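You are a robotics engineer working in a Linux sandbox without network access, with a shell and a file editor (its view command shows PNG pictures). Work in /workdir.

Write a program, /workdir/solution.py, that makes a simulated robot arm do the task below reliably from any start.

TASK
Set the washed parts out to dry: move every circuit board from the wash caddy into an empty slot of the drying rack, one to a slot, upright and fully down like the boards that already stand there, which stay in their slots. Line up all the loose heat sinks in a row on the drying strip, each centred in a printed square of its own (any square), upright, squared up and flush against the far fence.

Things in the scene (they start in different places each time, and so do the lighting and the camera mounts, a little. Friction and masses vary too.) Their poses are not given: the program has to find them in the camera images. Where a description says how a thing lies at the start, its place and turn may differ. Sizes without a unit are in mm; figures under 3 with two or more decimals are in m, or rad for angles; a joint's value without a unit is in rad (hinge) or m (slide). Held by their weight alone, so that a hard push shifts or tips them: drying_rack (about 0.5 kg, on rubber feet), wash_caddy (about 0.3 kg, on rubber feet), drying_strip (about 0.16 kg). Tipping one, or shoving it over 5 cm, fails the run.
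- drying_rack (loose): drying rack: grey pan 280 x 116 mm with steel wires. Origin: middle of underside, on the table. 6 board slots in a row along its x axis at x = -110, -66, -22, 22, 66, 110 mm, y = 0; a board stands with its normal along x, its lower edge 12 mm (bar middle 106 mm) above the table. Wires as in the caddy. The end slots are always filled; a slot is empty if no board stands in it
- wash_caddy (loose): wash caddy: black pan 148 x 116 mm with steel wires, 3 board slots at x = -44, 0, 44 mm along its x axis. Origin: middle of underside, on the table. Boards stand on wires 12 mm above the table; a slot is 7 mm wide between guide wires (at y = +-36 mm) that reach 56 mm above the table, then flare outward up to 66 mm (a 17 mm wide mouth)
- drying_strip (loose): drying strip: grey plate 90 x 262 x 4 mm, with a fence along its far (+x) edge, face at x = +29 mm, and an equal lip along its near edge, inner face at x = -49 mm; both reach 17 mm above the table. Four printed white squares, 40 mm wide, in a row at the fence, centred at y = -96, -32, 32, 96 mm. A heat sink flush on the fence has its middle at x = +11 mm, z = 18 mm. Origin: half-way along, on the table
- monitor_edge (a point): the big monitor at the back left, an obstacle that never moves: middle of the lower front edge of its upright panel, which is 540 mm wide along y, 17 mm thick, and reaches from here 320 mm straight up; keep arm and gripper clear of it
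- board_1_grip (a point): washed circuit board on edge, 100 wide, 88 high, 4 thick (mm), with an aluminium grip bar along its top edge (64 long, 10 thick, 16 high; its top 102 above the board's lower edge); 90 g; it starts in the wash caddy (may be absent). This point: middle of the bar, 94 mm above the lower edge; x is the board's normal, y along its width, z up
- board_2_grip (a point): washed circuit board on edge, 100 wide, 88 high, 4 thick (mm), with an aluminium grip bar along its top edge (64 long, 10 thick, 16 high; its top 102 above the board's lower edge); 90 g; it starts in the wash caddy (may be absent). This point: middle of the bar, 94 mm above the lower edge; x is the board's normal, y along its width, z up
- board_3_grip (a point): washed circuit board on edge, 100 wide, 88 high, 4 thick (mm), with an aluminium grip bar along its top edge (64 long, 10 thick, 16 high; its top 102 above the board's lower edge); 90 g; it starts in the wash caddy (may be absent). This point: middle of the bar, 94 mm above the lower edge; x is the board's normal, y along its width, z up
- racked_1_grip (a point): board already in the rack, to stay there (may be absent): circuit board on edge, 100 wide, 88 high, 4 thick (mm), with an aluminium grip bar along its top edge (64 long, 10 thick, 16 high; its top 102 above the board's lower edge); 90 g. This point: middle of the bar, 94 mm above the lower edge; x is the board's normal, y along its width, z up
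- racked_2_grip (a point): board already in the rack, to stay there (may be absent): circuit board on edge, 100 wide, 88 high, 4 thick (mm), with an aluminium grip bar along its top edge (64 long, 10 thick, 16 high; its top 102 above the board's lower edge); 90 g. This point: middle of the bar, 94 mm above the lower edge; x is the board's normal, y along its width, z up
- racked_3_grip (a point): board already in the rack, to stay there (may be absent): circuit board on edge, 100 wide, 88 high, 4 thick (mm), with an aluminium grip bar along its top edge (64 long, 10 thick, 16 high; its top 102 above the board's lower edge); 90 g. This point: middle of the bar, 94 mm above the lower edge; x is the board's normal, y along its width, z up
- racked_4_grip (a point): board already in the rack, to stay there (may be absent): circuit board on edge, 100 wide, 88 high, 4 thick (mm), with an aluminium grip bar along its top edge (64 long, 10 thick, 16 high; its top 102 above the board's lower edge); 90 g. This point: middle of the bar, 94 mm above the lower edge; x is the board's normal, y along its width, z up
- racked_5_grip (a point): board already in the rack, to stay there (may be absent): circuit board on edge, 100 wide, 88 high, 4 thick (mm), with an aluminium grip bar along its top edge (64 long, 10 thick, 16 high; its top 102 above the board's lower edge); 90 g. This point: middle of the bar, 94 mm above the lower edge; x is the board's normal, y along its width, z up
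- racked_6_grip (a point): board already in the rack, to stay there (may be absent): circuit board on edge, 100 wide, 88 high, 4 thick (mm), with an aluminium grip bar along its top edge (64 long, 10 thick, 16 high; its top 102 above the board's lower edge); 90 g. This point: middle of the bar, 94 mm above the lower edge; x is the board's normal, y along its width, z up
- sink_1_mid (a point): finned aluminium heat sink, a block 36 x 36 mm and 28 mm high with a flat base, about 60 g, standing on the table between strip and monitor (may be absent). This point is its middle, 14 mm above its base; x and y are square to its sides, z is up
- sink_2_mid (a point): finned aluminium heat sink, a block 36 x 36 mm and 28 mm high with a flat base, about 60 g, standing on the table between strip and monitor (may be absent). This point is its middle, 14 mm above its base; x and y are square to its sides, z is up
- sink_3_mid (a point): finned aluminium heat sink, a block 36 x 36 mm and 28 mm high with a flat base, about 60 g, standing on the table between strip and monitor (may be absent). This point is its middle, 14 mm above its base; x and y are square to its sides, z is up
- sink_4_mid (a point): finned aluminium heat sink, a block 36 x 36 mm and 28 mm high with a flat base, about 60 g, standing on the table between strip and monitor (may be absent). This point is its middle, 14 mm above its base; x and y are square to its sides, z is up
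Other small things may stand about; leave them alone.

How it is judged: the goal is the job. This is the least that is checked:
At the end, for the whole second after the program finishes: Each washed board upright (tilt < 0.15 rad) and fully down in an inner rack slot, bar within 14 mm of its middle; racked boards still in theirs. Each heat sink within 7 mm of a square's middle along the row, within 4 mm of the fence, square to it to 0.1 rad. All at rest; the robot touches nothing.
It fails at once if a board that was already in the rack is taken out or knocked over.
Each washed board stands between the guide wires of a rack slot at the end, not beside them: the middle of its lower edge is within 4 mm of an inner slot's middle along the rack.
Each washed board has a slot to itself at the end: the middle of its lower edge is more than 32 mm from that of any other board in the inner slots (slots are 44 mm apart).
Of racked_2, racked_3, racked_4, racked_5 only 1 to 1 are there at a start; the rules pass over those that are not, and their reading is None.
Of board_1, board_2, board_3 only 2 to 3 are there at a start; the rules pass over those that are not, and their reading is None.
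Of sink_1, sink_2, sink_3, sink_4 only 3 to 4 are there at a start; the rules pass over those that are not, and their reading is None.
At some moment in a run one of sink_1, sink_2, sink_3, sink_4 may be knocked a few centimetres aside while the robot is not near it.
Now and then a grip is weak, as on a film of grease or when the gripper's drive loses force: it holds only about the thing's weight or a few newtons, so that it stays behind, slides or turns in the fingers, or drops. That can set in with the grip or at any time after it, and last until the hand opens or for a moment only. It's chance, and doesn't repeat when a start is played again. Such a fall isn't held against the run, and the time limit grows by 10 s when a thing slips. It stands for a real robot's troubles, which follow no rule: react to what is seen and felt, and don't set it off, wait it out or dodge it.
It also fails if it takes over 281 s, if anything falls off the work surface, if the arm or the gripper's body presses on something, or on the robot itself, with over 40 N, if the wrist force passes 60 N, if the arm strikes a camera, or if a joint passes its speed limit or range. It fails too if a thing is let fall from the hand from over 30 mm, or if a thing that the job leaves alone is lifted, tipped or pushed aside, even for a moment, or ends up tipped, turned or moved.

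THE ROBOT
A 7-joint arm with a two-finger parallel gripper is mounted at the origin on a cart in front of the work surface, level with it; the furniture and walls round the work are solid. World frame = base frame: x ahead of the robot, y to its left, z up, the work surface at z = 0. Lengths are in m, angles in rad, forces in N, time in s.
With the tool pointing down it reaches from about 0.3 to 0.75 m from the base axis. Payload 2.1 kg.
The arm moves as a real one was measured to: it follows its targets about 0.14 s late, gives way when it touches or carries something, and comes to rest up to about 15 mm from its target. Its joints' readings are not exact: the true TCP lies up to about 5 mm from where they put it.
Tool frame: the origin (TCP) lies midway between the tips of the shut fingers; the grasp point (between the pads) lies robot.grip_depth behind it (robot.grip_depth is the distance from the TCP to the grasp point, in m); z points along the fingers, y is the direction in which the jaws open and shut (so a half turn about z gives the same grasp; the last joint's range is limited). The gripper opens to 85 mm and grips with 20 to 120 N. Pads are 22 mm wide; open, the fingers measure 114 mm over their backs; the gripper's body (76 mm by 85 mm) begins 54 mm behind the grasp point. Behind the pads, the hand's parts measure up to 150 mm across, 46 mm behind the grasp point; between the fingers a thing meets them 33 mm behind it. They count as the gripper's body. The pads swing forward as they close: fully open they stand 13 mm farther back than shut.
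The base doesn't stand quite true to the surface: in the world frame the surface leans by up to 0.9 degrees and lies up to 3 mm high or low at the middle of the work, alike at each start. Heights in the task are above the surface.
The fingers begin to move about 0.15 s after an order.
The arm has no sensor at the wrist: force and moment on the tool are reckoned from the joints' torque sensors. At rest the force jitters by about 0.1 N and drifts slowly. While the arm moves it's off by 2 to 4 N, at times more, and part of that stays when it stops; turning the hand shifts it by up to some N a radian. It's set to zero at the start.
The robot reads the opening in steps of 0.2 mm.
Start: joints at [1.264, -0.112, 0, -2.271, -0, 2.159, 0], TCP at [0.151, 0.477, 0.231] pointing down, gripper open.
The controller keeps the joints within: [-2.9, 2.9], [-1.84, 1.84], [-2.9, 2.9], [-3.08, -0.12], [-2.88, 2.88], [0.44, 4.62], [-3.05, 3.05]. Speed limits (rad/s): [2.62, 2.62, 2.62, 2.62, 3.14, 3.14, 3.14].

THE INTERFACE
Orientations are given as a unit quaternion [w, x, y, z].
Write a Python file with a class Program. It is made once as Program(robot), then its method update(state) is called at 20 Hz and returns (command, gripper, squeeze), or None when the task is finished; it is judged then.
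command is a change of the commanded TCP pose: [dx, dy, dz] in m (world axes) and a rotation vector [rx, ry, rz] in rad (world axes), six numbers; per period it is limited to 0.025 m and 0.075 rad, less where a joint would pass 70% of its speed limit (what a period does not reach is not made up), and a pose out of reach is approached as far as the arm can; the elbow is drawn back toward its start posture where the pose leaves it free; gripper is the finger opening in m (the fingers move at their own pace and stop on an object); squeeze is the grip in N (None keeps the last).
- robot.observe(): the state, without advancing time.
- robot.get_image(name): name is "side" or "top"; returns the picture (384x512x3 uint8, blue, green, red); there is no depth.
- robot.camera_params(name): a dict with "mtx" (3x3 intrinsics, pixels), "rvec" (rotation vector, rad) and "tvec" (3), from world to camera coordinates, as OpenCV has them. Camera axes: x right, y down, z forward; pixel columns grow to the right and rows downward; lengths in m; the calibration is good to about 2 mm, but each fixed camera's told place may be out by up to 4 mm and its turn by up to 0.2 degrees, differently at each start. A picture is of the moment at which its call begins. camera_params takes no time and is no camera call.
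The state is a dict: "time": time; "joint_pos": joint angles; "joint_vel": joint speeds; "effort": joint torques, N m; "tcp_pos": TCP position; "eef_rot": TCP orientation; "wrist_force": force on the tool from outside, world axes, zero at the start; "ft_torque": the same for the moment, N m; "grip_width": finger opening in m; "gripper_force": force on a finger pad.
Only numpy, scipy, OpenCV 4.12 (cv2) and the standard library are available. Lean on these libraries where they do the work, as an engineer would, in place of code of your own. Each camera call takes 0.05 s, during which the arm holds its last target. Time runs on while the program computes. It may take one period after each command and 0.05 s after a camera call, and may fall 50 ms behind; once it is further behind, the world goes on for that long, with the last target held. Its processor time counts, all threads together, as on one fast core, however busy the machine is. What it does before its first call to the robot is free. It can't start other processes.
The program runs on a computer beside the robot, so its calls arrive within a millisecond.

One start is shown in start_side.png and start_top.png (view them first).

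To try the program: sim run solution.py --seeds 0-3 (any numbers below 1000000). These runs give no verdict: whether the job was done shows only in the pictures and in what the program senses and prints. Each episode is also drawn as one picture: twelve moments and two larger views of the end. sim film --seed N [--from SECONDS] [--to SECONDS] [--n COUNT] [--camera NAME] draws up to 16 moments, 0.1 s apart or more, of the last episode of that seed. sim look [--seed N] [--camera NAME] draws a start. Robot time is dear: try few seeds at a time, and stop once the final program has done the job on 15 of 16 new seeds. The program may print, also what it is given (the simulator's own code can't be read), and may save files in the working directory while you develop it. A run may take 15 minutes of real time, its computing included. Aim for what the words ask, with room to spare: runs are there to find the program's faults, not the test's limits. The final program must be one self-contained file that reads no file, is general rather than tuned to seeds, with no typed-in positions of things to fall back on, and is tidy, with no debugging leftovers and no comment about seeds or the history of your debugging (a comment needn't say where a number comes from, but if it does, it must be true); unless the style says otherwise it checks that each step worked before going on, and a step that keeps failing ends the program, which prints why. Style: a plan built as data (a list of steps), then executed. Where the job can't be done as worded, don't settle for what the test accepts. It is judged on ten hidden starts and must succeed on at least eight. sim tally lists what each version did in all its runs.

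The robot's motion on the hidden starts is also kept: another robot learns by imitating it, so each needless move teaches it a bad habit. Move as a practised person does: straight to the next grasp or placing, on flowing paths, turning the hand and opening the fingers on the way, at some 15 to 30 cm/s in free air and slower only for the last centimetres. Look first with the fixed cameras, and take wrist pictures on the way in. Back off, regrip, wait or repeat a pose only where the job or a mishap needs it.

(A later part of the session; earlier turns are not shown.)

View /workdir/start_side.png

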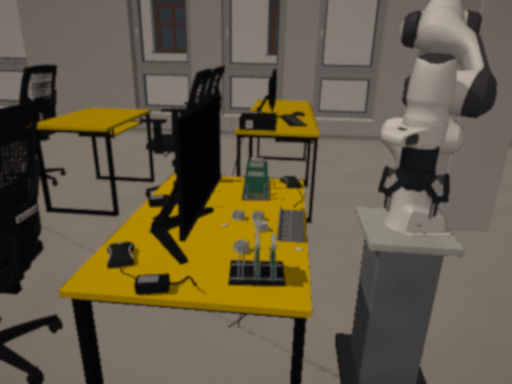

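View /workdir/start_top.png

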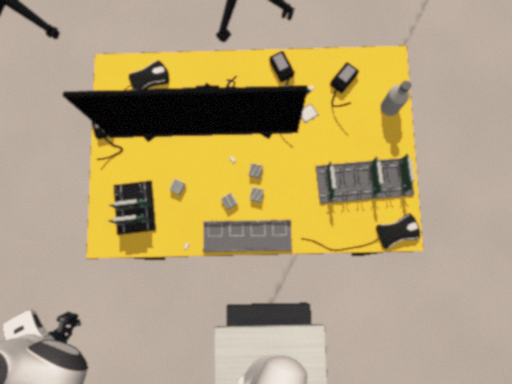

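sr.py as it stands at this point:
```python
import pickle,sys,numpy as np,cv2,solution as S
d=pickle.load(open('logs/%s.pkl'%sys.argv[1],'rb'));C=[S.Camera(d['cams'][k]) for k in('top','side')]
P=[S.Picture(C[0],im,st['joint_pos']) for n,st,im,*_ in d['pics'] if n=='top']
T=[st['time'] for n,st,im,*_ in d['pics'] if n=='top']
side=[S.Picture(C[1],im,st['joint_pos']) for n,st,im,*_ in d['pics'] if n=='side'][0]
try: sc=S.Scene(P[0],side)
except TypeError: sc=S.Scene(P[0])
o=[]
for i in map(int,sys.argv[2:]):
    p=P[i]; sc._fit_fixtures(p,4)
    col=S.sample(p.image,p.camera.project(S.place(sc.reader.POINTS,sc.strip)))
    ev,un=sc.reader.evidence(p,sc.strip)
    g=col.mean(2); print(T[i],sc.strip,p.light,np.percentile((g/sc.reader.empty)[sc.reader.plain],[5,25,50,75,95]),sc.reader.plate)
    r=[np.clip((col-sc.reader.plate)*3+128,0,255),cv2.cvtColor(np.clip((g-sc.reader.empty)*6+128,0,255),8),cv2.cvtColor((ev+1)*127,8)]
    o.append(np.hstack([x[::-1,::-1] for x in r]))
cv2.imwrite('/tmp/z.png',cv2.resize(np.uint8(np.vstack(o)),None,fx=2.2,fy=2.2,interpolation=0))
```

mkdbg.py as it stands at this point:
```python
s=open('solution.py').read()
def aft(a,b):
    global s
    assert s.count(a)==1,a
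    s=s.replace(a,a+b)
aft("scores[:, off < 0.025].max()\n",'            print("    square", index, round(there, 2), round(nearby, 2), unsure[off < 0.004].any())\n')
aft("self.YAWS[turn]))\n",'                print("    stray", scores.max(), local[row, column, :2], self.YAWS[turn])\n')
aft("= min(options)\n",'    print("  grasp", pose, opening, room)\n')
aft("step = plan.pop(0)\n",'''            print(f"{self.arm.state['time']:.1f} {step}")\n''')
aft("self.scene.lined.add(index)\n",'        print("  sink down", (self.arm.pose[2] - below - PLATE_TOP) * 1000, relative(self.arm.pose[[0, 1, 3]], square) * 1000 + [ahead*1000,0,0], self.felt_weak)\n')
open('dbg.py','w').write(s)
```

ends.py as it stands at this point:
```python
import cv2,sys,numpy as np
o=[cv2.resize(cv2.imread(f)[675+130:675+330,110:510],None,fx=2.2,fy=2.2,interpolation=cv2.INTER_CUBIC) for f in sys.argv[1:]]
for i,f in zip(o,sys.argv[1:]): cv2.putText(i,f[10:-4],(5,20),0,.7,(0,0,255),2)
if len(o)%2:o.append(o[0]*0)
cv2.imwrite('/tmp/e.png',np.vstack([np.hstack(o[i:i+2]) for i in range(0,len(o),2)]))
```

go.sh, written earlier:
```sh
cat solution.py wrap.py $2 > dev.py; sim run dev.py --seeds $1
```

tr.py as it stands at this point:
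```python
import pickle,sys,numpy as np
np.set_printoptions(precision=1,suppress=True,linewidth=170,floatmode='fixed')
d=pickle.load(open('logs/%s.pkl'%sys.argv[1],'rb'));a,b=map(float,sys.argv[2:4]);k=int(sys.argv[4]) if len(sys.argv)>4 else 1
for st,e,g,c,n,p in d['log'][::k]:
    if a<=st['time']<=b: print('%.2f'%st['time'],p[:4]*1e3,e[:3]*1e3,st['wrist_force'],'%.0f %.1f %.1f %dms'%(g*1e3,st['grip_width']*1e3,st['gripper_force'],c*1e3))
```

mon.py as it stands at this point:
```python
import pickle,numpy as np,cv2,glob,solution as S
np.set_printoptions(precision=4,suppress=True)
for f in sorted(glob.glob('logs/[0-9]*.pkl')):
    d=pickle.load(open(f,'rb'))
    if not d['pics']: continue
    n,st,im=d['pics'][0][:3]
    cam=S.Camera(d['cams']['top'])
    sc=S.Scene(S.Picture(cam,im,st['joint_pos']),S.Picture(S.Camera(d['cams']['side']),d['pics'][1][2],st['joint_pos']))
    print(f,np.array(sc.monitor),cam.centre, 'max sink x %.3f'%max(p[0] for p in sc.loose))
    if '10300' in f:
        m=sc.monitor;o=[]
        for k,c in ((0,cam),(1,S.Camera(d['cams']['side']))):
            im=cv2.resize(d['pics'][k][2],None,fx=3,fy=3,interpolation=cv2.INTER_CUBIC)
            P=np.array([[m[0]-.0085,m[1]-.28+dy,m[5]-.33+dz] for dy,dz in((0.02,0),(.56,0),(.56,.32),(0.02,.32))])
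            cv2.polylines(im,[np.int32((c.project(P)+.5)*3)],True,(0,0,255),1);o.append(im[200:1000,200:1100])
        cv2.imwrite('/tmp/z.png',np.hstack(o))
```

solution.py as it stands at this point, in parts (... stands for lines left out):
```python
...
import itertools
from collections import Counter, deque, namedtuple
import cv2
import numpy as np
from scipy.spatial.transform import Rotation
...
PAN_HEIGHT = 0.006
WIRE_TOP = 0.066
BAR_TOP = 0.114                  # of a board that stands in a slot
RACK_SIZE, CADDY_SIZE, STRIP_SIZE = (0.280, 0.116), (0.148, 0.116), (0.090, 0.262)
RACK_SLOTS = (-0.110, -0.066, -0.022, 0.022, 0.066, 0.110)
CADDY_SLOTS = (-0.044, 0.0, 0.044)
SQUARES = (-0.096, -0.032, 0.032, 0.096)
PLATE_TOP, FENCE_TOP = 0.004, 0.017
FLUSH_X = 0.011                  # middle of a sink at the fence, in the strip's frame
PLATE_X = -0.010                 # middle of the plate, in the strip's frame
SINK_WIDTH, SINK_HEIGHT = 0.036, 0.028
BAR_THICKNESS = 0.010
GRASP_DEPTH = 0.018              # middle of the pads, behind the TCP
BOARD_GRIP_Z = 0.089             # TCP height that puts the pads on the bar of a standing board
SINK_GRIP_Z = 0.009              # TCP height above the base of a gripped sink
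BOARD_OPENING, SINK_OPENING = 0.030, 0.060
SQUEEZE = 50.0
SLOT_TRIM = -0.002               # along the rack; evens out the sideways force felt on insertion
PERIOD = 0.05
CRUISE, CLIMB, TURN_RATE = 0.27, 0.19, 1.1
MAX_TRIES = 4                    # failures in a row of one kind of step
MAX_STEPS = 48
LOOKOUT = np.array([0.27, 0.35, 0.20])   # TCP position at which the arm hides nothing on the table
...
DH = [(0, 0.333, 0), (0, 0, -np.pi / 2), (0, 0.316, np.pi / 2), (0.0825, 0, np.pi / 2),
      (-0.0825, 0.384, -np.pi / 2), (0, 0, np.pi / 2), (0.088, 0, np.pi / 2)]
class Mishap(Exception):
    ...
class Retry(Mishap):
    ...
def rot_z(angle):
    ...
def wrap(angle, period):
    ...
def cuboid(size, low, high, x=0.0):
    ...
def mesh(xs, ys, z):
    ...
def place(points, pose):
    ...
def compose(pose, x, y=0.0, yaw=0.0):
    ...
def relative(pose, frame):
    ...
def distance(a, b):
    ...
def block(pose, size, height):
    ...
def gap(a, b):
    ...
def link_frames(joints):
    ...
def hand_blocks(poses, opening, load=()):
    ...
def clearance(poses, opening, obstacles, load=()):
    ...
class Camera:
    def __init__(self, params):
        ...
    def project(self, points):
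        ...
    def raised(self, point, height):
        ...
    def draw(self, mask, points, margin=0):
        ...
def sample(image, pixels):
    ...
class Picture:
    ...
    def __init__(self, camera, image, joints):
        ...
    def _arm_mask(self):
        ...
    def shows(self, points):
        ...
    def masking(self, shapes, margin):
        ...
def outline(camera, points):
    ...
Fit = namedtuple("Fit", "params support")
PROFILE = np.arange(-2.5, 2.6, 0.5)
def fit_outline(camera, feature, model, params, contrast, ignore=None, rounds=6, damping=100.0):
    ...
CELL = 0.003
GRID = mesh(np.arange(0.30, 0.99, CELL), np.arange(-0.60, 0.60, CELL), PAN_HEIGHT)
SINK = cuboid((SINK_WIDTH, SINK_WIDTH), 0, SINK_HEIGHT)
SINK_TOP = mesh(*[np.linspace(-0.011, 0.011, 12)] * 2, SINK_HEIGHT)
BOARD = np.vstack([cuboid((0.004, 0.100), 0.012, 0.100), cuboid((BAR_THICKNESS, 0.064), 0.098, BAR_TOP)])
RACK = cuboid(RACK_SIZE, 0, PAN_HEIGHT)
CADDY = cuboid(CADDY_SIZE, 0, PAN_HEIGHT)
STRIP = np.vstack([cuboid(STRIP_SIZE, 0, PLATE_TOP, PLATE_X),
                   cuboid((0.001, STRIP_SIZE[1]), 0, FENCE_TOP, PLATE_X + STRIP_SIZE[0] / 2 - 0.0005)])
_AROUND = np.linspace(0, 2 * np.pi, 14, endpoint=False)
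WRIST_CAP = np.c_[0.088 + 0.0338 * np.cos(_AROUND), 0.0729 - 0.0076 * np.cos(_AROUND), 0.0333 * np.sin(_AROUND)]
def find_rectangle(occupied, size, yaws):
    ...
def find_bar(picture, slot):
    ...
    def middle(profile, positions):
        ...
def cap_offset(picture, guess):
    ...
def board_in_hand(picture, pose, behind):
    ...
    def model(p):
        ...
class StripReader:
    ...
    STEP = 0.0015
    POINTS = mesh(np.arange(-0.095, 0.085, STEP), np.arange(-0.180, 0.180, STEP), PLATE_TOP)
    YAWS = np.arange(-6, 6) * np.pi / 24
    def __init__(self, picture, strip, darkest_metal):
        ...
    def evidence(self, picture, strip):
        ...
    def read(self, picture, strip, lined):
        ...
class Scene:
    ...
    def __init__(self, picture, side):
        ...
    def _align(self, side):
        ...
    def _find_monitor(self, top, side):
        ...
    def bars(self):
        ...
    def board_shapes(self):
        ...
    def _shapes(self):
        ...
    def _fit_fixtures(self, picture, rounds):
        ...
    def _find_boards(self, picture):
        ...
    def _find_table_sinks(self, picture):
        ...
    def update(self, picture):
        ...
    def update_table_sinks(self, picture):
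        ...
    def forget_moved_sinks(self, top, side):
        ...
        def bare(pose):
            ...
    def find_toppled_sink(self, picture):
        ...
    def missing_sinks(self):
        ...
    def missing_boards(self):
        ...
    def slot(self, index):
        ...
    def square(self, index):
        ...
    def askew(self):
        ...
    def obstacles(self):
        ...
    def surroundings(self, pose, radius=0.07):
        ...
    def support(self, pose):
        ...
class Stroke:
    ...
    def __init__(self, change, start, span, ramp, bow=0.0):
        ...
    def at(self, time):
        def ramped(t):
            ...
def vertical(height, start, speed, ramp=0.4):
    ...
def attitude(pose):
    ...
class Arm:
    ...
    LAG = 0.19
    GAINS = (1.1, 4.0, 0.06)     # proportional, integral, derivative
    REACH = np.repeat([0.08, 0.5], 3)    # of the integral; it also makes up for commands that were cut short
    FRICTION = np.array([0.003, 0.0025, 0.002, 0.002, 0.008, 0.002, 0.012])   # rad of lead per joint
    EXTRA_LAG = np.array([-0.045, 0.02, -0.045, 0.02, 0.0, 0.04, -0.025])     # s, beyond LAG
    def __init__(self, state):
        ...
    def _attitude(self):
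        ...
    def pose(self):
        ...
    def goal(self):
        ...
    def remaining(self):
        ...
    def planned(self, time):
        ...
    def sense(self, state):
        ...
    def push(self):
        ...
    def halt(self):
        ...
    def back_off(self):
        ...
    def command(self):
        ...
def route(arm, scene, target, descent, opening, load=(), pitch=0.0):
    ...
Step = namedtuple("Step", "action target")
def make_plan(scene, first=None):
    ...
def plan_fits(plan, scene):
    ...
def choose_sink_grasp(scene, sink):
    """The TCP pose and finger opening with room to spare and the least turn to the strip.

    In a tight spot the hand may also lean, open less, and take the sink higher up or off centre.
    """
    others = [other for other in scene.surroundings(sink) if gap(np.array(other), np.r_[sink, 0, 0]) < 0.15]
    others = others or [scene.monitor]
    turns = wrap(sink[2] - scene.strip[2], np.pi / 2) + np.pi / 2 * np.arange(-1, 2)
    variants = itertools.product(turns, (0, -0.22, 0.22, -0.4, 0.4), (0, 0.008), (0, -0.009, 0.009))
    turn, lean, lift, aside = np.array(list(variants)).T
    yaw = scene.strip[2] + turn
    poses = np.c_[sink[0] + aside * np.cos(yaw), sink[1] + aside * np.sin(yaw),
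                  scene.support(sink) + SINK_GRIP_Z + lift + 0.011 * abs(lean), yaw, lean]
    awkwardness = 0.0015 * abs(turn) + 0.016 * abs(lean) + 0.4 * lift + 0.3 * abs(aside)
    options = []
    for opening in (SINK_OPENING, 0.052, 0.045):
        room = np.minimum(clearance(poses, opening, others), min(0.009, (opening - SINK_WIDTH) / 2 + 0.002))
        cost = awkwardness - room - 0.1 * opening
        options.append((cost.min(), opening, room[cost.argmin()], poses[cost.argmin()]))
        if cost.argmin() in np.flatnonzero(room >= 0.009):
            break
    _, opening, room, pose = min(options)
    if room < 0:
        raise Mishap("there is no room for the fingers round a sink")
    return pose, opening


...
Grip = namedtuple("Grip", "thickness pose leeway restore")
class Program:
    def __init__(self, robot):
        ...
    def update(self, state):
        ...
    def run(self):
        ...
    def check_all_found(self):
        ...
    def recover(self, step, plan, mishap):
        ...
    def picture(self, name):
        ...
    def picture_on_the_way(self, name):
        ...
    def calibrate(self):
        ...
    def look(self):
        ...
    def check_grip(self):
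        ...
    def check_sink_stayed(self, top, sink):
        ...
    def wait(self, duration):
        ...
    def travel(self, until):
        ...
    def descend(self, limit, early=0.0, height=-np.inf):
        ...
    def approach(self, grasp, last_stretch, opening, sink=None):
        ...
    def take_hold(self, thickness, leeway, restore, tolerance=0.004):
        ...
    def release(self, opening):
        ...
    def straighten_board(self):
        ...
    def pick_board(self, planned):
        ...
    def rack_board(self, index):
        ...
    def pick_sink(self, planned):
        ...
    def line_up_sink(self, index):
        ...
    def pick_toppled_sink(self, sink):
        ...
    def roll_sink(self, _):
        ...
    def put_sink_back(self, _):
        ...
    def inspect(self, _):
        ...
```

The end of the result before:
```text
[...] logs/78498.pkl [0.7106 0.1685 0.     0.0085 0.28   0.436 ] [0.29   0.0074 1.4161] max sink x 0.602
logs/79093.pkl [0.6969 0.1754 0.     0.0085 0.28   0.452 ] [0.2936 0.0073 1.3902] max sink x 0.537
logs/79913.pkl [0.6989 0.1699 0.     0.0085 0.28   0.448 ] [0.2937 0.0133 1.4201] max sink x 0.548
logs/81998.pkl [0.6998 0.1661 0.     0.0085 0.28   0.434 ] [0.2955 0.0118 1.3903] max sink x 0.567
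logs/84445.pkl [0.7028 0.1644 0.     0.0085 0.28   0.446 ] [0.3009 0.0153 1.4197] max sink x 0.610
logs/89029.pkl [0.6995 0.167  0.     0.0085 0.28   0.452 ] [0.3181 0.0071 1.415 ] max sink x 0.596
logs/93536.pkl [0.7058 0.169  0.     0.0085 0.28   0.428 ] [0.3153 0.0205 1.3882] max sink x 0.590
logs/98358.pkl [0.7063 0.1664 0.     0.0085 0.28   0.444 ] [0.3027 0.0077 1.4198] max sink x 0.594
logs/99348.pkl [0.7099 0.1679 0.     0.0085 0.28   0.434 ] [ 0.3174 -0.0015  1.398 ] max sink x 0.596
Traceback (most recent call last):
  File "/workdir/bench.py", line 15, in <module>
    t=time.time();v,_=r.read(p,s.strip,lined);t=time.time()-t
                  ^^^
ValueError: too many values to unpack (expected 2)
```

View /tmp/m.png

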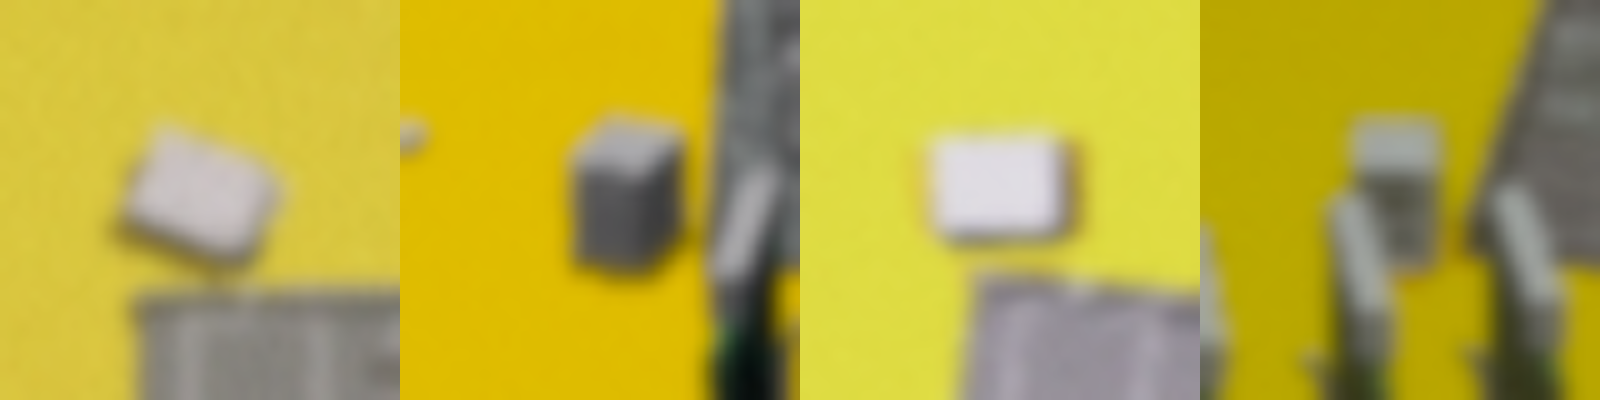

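```bash
cd /workdir && sed -i 's/v,_=r.read/v,_,_=r.read/' bench.py && python3 bench.py 1
```

View /tmp/m.png

```text
04244 0.028 (-1 -0 0.0) (-1 -0 0.0) (-1 -1 0.0) (-1 0 0.0)
    [0.87] -0.60 -0.63 -0.57
    [0.88] -0.59 -0.63 -0.57
    [0.87] [0.80] -0.63 -0.55
      ?   [0.80] -0.62 -0.56
    [0.79] [0.81] [0.82] [0.87]
07206 0.028 (6 2 0.0)
    -0.51 [0.60] -0.54 -0.61
    -0.57 [0.61] -0.53 -0.61
    -0.48 [0.61] [-0.54] -0.62 VAC[2]
21787 0.028 
    -0.64 -0.62 -0.64 -0.64
      ?     ?   -0.63 -0.64
    -0.63 [-0.62] -0.63 -0.63 VAC[1]
25412 0.029 (-1 5 0.1) (-1 -1 0.0) (-1 3 0.0)
    -0.64 -0.61 -0.63 -0.61
      ?     ?   -0.62 -0.62
    [0.92] -0.57 -0.62 -0.57
    [0.92] -0.55 -0.60 -0.59
    [0.92] -0.58 -0.60 -0.59
      ?     ?   -0.60 -0.58
    [0.91] [0.86] -0.60 -0.59
    [0.91] [0.86] -0.55 -0.60
    [0.86] [0.82] -0.57 [0.71]
29674 0.029 
    -0.62 [-0.62] -0.63 -0.62 VAC[1]
31420 0.029 (-28 -27 0.0) (-2 -8 0.0) (-2 -5 0.0)
    -0.63 [0.46] -0.45 -0.45
    -0.63 [0.47] -0.51 -0.54
    -0.62 [0.46] [0.55] -0.48
    -0.61 [0.46] [0.55] -0.48
    -0.63 [-0.57] [0.58] [0.59] VAC[1] S0.82(-17,5)
35921 0.028 (-3 6 0.0)
    [0.81] -0.62 -0.64 -0.64
      ?     ?   -0.64 -0.64
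    [0.74] -0.58 -0.63 -0.62
    [0.74] -0.57 -0.63 -0.62
    [0.76] -0.57 -0.63 -0.62
    [0.76] -0.58 -0.63 -0.62
45631 0.029 (-3 0 0.0) (2 1 0.0) (-1 -1 0.0) (2 3 0.0)
    [0.70] -0.56   ?     ?  
    [0.69] -0.57 -0.57 -0.58
    [0.69] [0.72] -0.51   ?  
    [0.67] [0.71] -0.55 -0.55
    [0.82] [0.64] [0.69] -0.59
    [0.81] [0.64] [0.74] -0.57
    [0.74] [0.74] [0.62] [0.63]
55219 0.029 
    -0.64 -0.62 -0.63 -0.63
      ?     ?   -0.63 -0.63
    -0.53 [0.82] -0.56 -0.56
64296 0.029 (-6 -4 0.0) (-7 3 0.0) (-7 0 0.0)
    -0.64 -0.62 -0.64 -0.64
    -0.64 -0.62 -0.63 -0.64
    [0.79] -0.51 -0.58 -0.62
      ?   -0.51 -0.57 -0.62
    [0.73] -0.62 [0.65] -0.61
      ?     ?   [0.66] -0.59
    [0.80] -0.60 [0.69] [0.81]
64483 0.030 (-3 -1 0.0) (-1 0 0.0) (-1 0 0.0) (-1 1 0.0)
    [0.80] -0.52 -0.57   ?  
      ?   -0.55 -0.60 -0.63
    [0.78] [0.88] -0.50 -0.49
      ?   [0.87] -0.50 -0.49
    [0.86] [0.91] [0.78] -0.56
      ?     ?   [0.78] -0.56
    [0.84] [0.91] [0.85] [0.82]
70639 0.029 (-3 -6 0.0) (-3 -3 0.0) (-3 -1 0.0)
    -0.63 -0.62 -0.64 -0.64
      ?     ?   -0.64 -0.64
    -0.63 [0.72] -0.63 -0.63
    -0.12 [0.78] -0.63 -0.63 S0.89(-30,-100) S0.61(14,-66) S0.33(-23,-29)
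    -0.62 [0.75] [0.80] -0.63
    -0.62 [0.76] [0.76] [0.85]
78498 0.029 (-9 -1 0.0) (6 -5 0.0) (4 -1 0.0)
    -0.59 [0.51] -0.62 -0.62
    0.48 [0.50] -0.62 -0.62 S0.87(-34,-96) S0.58(1,-97)
    -0.62 [0.51] [0.64] -0.63
      ?   [0.58] [0.62] -0.62 S0.89(-31,-63) S0.61(4,-66)
    -0.60 [0.59] [0.63] [0.57]
79093 0.028 (-3 -3 0.0) (-1 1 -0.1) (-1 -3 0.0)
    -0.60 -0.61 -0.61 -0.61
      ?     ?     ?   -0.41
    -0.59 [0.64] -0.61 -0.62
      ?     ?   -0.48 -0.48
    -0.61 [0.61] [0.56] -0.58
      ?     ?     ?   -0.42
    -0.52 [0.87] [-0.54] [0.46] VAC[2] S0.77(-24,59)
    -0.55 [0.85] [0.61] [0.70]
81998 0.028 (-1 3 0.0) (-1 1 0.0) (1 0 0.0) (1 3 0.0)
    [0.85] -0.26 -0.39   ?  
    [0.84] -0.34 -0.48 -0.58
    [0.85] [0.84] -0.45 -0.58
    [0.85] [0.84] -0.44 -0.58
    [0.82] [0.86] [0.85] -0.55
    [0.83] [0.86] [0.84] -0.52
    [0.84] [0.88] [0.83] [0.85]
84445 0.028 
      ?     ?     ?     ?  
      ?     ?     ?   -0.63 S0.72(-34,90)
      ?   [-0.62] -0.60 -0.63 VAC[1] S0.73(-34,92) S0.48(-39,57)
      ?   [-0.62] -0.56 -0.62 VAC[1]
93536 0.029 (0 2 0.0) (2 1 0.0) (3 2 0.1) (3 1 0.1)
    [0.50] -0.54 -0.57 -0.61
    [0.50] -0.56 -0.56 -0.62
    [0.48] [0.61] -0.56 -0.62
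    [0.49] [0.62] -0.57 -0.62
    [0.52] [0.60] -0.56 -0.61
    [0.47] [0.59] [-0.46] -0.55 VAC[2] S0.84(-27,40)
    [0.55] [0.61] [-0.46] -0.53 VAC[2] S0.84(-27,42)
    [0.56] [0.48] [0.57] [0.49]
99348 0.029 (-4 1 0.0) (-4 3 0.0) (-6 2 -0.3)
    [0.76] -0.61 -0.55 -0.51
    [0.75] -0.60 -0.57 -0.63
    [0.83] [0.88] -0.62 -0.63
    [0.83] [0.88] -0.63 -0.62
    [0.76] [0.81] -0.59 [0.77]
```

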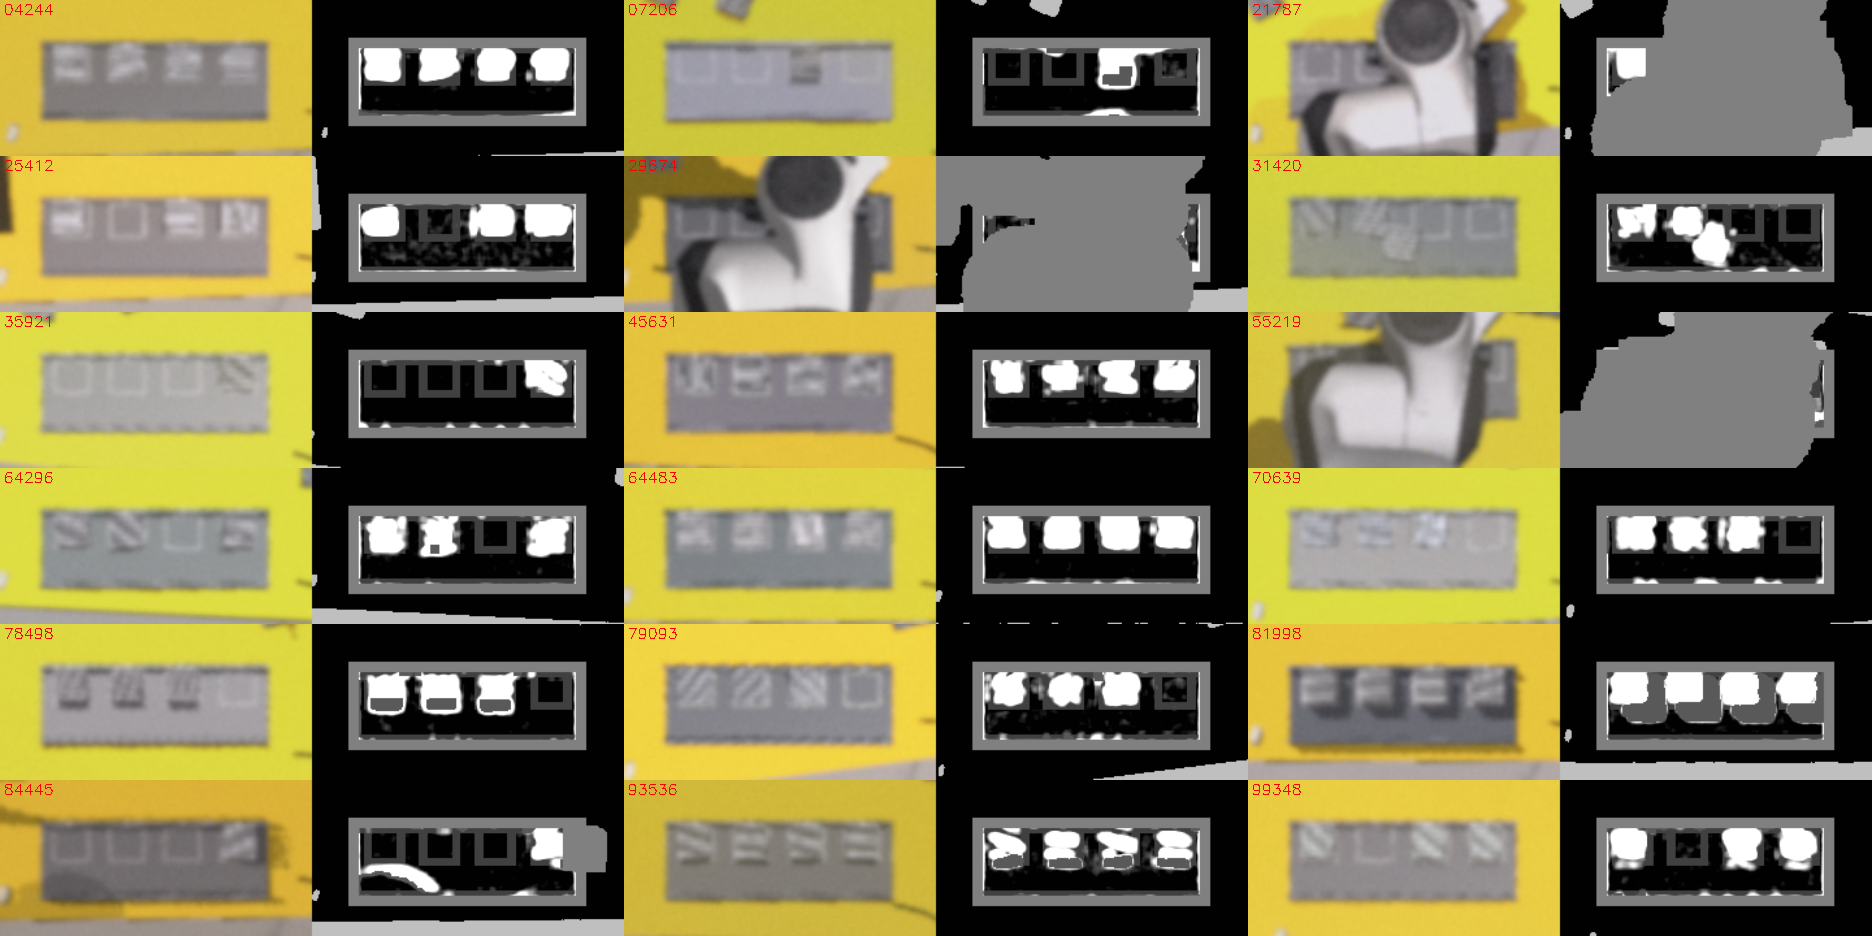

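```bash
cd /workdir && python3 sr.py 31420 2>/dev/null; cp logs/31420.pkl /tmp/old115.pkl; sh go.sh 112 | tee out.txt | grep -v square | cut -c1-150; sh go.sh 115 | tee -a out.txt | grep -v square| cut -c1-150
python3 mkdbg.py; sed 's/+ 0.016 \* abs(lean)/+ 0.1 * abs(lean - (-0.4 if sink[1] > 0.1 else -0.22))/' dbg.py | cat - wrap.py > dev.py; sim run dev.py --seeds 101 | tee -a out.txt | grep -v square | cut -c1-150;  python3 ends.py $(grep -o "pics/film.*png" out.txt)
```

View /tmp/e.png

```text
seed 112: ran (48.03 s, 0.08 s of it while the program computed)
  peaks (forces smoothed over 0.04 s; joint_speed as a share of its limit): {'wrist_N': 9.56, 'joint_speed': 0.4}
  printed:
    log 10300
    0.0 Step(action='pick_sink', target=array([ 0.614, -0.035,  0.029]))
      grasp [ 0.614 -0.035  0.009 -1.542  0.   ] 0.06 0.009
    4.1 Step(action='line_up_sink', target=0)
      sink down -1.8041410904153474 [ 3.342 -0.979  3.497] False
    7.9 Step(action='pick_board', target=array([ 0.462,  0.368, -0.105]))
    11.1 Step(action='rack_board', target=1)
    16.5 Step(action='pick_sink', target=array([ 0.579,  0.047, -0.087]))
      grasp [ 0.579  0.047  0.009 -0.084  0.   ] 0.06 0.009
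    19.7 Step(action='line_up_sink', target=1)
      sink down -0.8964940192768694 [ 1.961  0.14  -4.126] False
    22.4 Step(action='pick_board', target=array([ 0.419,  0.372, -0.105]))
    25.4 Step(action='rack_board', target=3)
    rack_board failed: the part slipped and stayed behind.
    26.5 Step(action='pick_board', target=array([ 0.419,  0.372, -0.105]))
    28.5 Step(action='rack_board', target=3)
    33.6 Step(action='pick_sink', target=array([ 0.524,  0.108, -0.009]))
      grasp [ 0.524  0.108  0.009 -0.011  0.   ] 0.06 0.009
    36.7 Step(action='line_up_sink', target=2)
      sink down -0.6922887646103535 [ 2.958  0.452 -1.87 ] False
    39.3 Step(action='pick_sink', target=array([ 0.593,  0.208, -0.343]))
      grasp [ 0.593  0.208  0.009 -0.341  0.   ] 0.06 0.009
    42.0 Step(action='line_up_sink', target=3)
      sink down -1.2587685082459215 [ 2.018 -0.341 -0.816] False
    44.8 Step(action='inspect', target=None)
    All boards are racked and all heat sinks lined up.
seed 112 drawn, picture: /workdir/pics/film_76_112.png
1 run
seed 115: ran (48.93 s, 0.07 s of it while the program computed)
  peaks (forces smoothed over 0.04 s; joint_speed as a share of its limit): {'wrist_N': 9.76, 'joint_speed': 0.47}
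  printed:
    log 31420
    0.0 Step(action='pick_sink', target=array([0.585, 0.028, 0.11 ]))
      grasp [0.585 0.028 0.009 0.11  0.   ] 0.06 0.009
    3.9 Step(action='line_up_sink', target=1)
      sink down -1.5071040072644932 [ 2.714  0.854 -4.976] False
    6.5 Step(action='pick_board', target=array([0.467, 0.372, 0.039]))
    9.8 Step(action='rack_board', target=1)
    15.2 Step(action='pick_sink', target=array([ 0.591,  0.165, -0.445]))
      grasp [ 0.591  0.165  0.009 -0.447  0.   ] 0.06 0.009
    18.9 Step(action='line_up_sink', target=2)
      sink down -0.8764881945052782 [ 2.838 -0.232 -0.944] False
    21.7 Step(action='pick_board', target=array([0.424, 0.368, 0.039]))
    25.0 Step(action='rack_board', target=2)
    30.4 Step(action='pick_sink', target=array([ 0.528,  0.27 , -0.028]))
      grasp [ 0.528  0.27   0.009 -1.598  0.   ] 0.06 0.009
    34.3 Step(action='line_up_sink', target=3)
      sink down -0.8977354872574811 [ 3.827 -0.542  6.042] False
    37.8 Step(action='inspect', target=None)
        stray 0.85255694 [-0.016  0.007] 0.0
    39.9 Step(action='pick_sink', target=array([ 0.484,  0.082, -0.073]))
      grasp [ 0.475  0.083  0.013 -0.073  0.   ] 0.06 0.00677033632989537
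    42.6 Step(action='line_up_sink', target=1)
      sink down -0.5799647287428809 [ 7.19   0.079 -0.416] False
    45.2 Step(action='inspect', target=None)
        stray 0.21733738 [-0.002  0.065] 0.0
    All boards are racked and all heat sinks lined up.
seed 115 drawn, picture: /workdir/pics/film_77_115.png
1 run
seed 101: ran (46.08 s, 0.08 s of it while the program computed)
  peaks (forces smoothed over 0.04 s; joint_speed as a share of its limit): {'wrist_N': 7.63, 'joint_speed': 0.71}
  printed:
    log 63322
    0.0 Step(action='pick_sink', target=array([ 0.579, -0.05 , -0.564]))
      grasp [ 0.579 -0.05   0.011 -0.564 -0.22 ] 0.06 0.009
    4.1 Step(action='line_up_sink', target=0)
      sink down -0.7458230158363597 [ 2.328 -1.038  4.308] False
    6.8 Step(action='pick_board', target=array([ 0.543,  0.321, -0.209]))
        stray 0.24452372 [0.001 0.078] 0.39269908169872414
    10.0 Step(action='rack_board', target=1)
    15.2 Step(action='pick_sink', target=array([ 0.543,  0.015, -1.134]))
      grasp [ 0.543  0.014  0.011  0.439 -0.22 ] 0.06 0.009
    18.4 Step(action='line_up_sink', target=1)
      sink down 5.503876911446811 [ 2.174  0.205 -5.425] True
    20.8 Step(action='pick_board', target=array([ 0.5  ,  0.33 , -0.209]))
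        stray 0.5602066 [-0.032  0.096] 0.6544984694978736
    23.6 Step(action='rack_board', target=2)
    28.7 Step(action='pick_sink', target=array([ 0.536,  0.196, -0.492]))
      grasp [ 0.536  0.196  0.013 -0.489 -0.4  ] 0.06 0.009
    32.5 Step(action='line_up_sink', target=3)
      sink down -0.7041470535789317 [ 1.84  -1.062 -1.1  ] False
    35.2 Step(action='inspect', target=None)
        stray 0.9709301 [-0.029 -0.049] 0.0
    37.1 Step(action='pick_sink', target=array([0.423, 0.012, 0.05 ]))
      grasp [ 0.423  0.012  0.023  0.05  -0.22 ] 0.06 0.009
    40.0 Step(action='line_up_sink', target=1)
      sink down -0.37274412808945345 [ 7.714  0.236 -1.314] False
    42.4 Step(action='inspect', target=None)
    All boards are racked and all heat sinks lined up.
seed 101 drawn, picture: /workdir/pics/film_78_101.png
1 run
```

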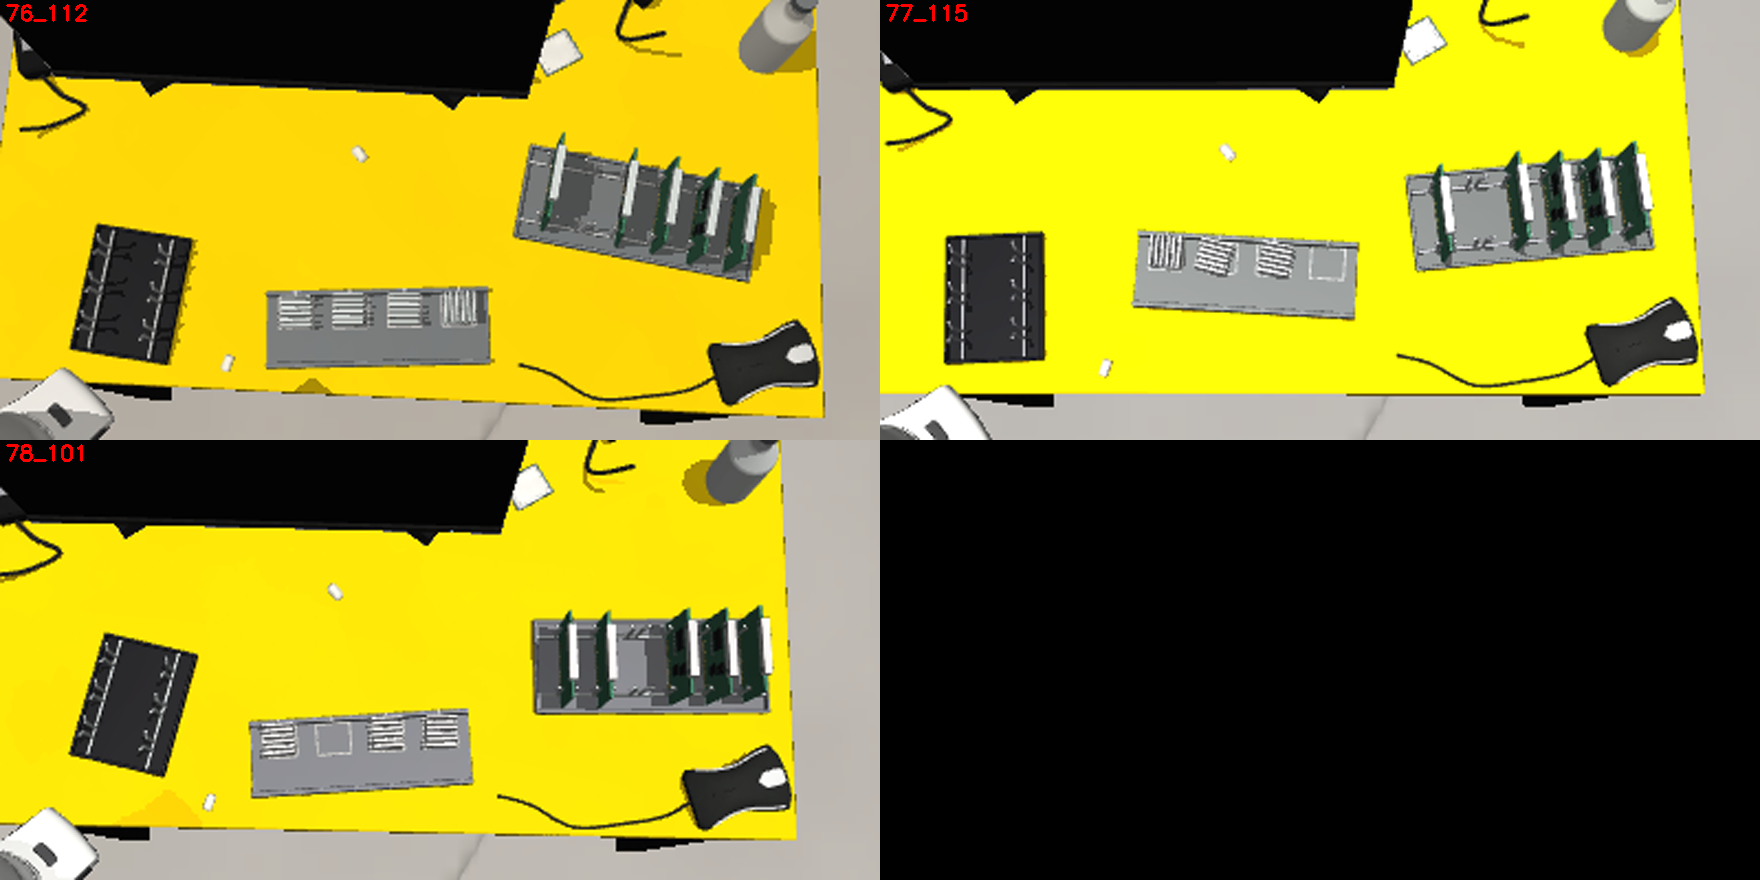

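```bash
cd /workdir && cat > zs.py <<'E'
import pickle,sys,numpy as np,cv2,solution as S
d=pickle.load(open('logs/%s.pkl'%sys.argv[1],'rb'));C=[S.Camera(d['cams'][k]) for k in('top','side')]
P=[(st['time'],S.Picture(C[0],im,st['joint_pos'])) for n,st,im,*_ in d['pics'] if n=='top']
side=[S.Picture(C[1],im,st['joint_pos']) for n,st,im,*_ in d['pics'] if n=='side'][0]
sc=S.Scene(P[0][1],side);o=[]
for t,p in P:
    if t<float(sys.argv[2]) or not p.shows(S.place([[0,.032,0]],sc.strip)): continue
    sc._fit_fixtures(p,4)
    G=S.mesh(np.arange(-.06,.05,.0005),np.arange(-.14,.14,.0005),.028)
    col=np.clip((S.sample(p.image,p.camera.project(S.place(G,sc.strip)))-sc.reader.level)*3+128,0,255)[::-1,::-1].copy()
    for y in S.SQUARES:
        c=np.array([(.14-y)/.0005,(.05-.011)/.0005]);cv2.rectangle(col,tuple(np.int32(c-36)),tuple(np.int32(c+36)),(0,0,255),1)
    cv2.putText(col,'%.1f'%t,(5,210),0,.7,(0,0,255),2);o.append(col)
while len(o)%3:o.append(o[0]*0)
cv2.imwrite('/tmp/z.png',np.uint8(np.vstack([np.hstack(o[i:i+3]) for i in range(0,len(o),3)])))
E
python3 zs.py 31420 22; grep -A60 "seed 115" out.txt | grep -A40 "34.3 Step" | head -24; python3 tr.py 31420 41.5 43.3; sim film --seed 115 --from 39.5 --to 48.9 --n 2 --camera top
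```

View /tmp/z.png

```text
    34.3 Step(action='line_up_sink', target=3)
      sink down -0.8977354872574811 [ 3.827 -0.542  6.042] False
        square 1 -0.54 0.15 False
        square 2 0.03 0.35 True
        square 3 0.0 0.0 True
    37.8 Step(action='inspect', target=None)
        square 2 0.61 0.66 False
        square 3 0.55 0.64 False
        stray 0.85255694 [-0.016  0.007] 0.0
    39.9 Step(action='pick_sink', target=array([ 0.484,  0.082, -0.073]))
      grasp [ 0.475  0.083  0.013 -0.073  0.   ] 0.06 0.00677033632989537
    42.6 Step(action='line_up_sink', target=1)
      sink down -0.5799647287428809 [ 7.19   0.079 -0.416] False
        square 1 0.0 0.0 True
        square 2 0.0 0.03 True
        square 3 0.23 0.23 True
    45.2 Step(action='inspect', target=None)
        square 1 0.55 0.6 False
        square 2 0.66 0.78 False
        square 3 0.62 0.65 False
        stray 0.21733738 [-0.002  0.065] 0.0
    All boards are racked and all heat sinks lined up.
seed 115 drawn, picture: /workdir/pics/film_77_115.png
1 run
41.52 [450.0 112.7  88.4 -77.2] [ 0.2  2.1 -2.1] [2.4 0.8 1.6] 60 60.1 0.0 1ms
41.58 [457.0 105.0  79.0 -75.5] [-0.5  1.7 -2.1] [2.6 2.7 0.9] 60 60.1 0.0 0ms
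41.62 [462.5  97.4  69.1 -75.8] [-0.5  2.2 -1.4] [ 2.4  3.0 -0.6] 60 60.1 0.0 0ms
41.67 [466.3  90.5  59.1 -78.2] [0.0 3.4 0.0] [2.7 2.1 1.7] 60 60.1 0.0 1ms
41.73 [469.3  85.0  49.8 -79.7] [0.4 4.5 1.5] [3.1 1.4 1.4] 60 60.1 0.0 0ms
41.77 [472.1  80.9  41.9 -78.6] [-0.0  5.5  2.7] [1.3 1.7 1.6] 60 60.1 0.0 0ms
41.83 [474.4  78.5  35.5 -76.4] [-0.8  5.9  3.4] [1.7 1.6 1.9] 60 60.1 0.0 0ms
41.88 [475.6  77.7  30.7 -75.6] [-1.1  5.6  3.4] [2.5 1.6 2.5] 60 60.1 0.0 1ms
41.92 [475.8  78.3  27.1 -75.9] [-0.9  4.4  2.8] [2.5 1.0 1.8] 60 60.1 0.0 0ms
41.98 [475.5  79.9  24.7 -75.3] [-0.5  2.7  1.6] [2.1 0.8 1.3] 60 60.1 0.0 1ms
42.02 [475.5  81.6  22.9 -73.7] [-0.5  0.9  0.1] [3.0 1.2 1.9] 60 60.1 0.0 0ms
42.08 [475.7  82.7  21.3 -72.2] [-0.6 -0.2 -1.3] [3.1 1.8 1.8] 60 60.1 0.0 1ms
42.12 [475.7  82.9  19.6 -72.0] [-0.6 -0.4 -2.1] [2.9 2.1 1.3] 60 60.1 0.0 0ms
42.17 [475.4  82.3  17.7 -72.6] [-0.4  0.2 -2.1] [3.2 2.3 1.6] 60 60.1 0.0 0ms
42.23 [475.1  81.5  15.8 -73.2] [-0.1  1.0 -1.5] [3.2 1.8 1.0] 0 60.1 0.0 0ms
42.27 [474.9  80.9  14.1 -73.9] [ 0.2  1.6 -0.5] [2.9 1.9 1.1] 0 60.1 0.0 0ms
42.33 [474.7  80.9  12.9 -74.0] [0.3 1.6 0.3] [2.4 2.1 1.3] 0 60.1 0.0 0ms
42.38 [474.6  81.3  12.4 -73.4] [0.4 1.2 0.6] [2.9 2.1 1.4] 0 60.1 0.0 0ms
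42.42 [474.7  82.0  12.5 -72.3] [0.3 0.5 0.5] [3.1 1.7 1.5] 0 54.1 0.0 0ms
42.48 [474.8  82.6  12.5 -71.4] [ 0.2 -0.1  0.5] [3.0 1.6 1.0] 0 46.9 0.0 0ms
42.52 [474.9  82.9  12.6 -71.1] [ 0.1 -0.3  0.4] [2.5 0.9 1.7] 0 39.2 0.2 1ms
42.58 [475.8  82.9  13.4 -71.7] [-0.7 -0.4 -0.4] [2.2 1.1 1.0] 0 36.3 48.6 0ms
42.62 [476.1  82.7  13.5 -72.5] [-1.1 -0.1 -0.5] [ 1.9  1.3 -0.4] 0 36.3 48.5 1ms
42.67 [476.1  82.5  13.5 -73.2] [-1.1  0.1 -0.5] [ 2.1  1.5 -0.5] 0 36.3 48.5 1ms
42.73 [476.1  82.5  13.5 -73.4] [-1.1  0.0 -0.5] [ 1.9  1.5 -0.1] 0 36.3 48.5 1ms
42.77 [476.0  82.7  13.4 -73.3] [-1.0 -0.2 -0.4] [2.1 1.5 0.1] 0 36.3 48.5 1ms
42.83 [476.0  82.9  13.4 -73.0] [-0.9 -0.4 -0.3] [2.1 1.7 0.0] 0 36.3 48.5 0ms
42.88 [475.9  83.2  13.4 -72.7] [-0.9 -0.6  0.1] [2.0 1.6 0.1] 0 36.3 48.5 0ms
42.92 [475.9  83.2  13.4 -72.6] [-0.9 -0.7  1.0] [2.1 1.4 0.1] 0 36.3 48.5 1ms
42.98 [475.9  83.2  13.5 -72.6] [-0.9 -0.7  2.6] [ 2.3  1.4 -0.1] 0 36.3 48.5 0ms
43.02 [475.8  83.3  14.0 -72.0] [-0.8 -0.8  4.8] [ 2.4  1.6 -0.7] 0 36.3 48.5 1ms
43.08 [475.4  83.4  15.9 -69.8] [-0.3 -0.9  6.7] [ 2.4  1.1 -2.1] 0 36.3 48.5 0ms
43.12 [474.9  83.7  19.7 -67.5] [ 0.1 -1.2  7.6] [ 2.9  0.6 -2.4] 0 36.3 48.5 1ms
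43.17 [475.2  84.2  25.6 -67.2] [-0.2 -1.6  7.0] [ 2.3  0.9 -3.2] 0 36.3 48.6 1ms
43.23 [476.2  84.4  33.4 -68.1] [-1.1 -2.1  5.0] [ 1.9  1.5 -2.8] 0 36.3 48.6 0ms
43.27 [477.4  84.4  42.0 -68.7] [-2.3 -2.3  2.1] [ 2.1  3.4 -2.5] 0 36.3 48.6 0ms
picture: /workdir/pics/part_6_115.png
```

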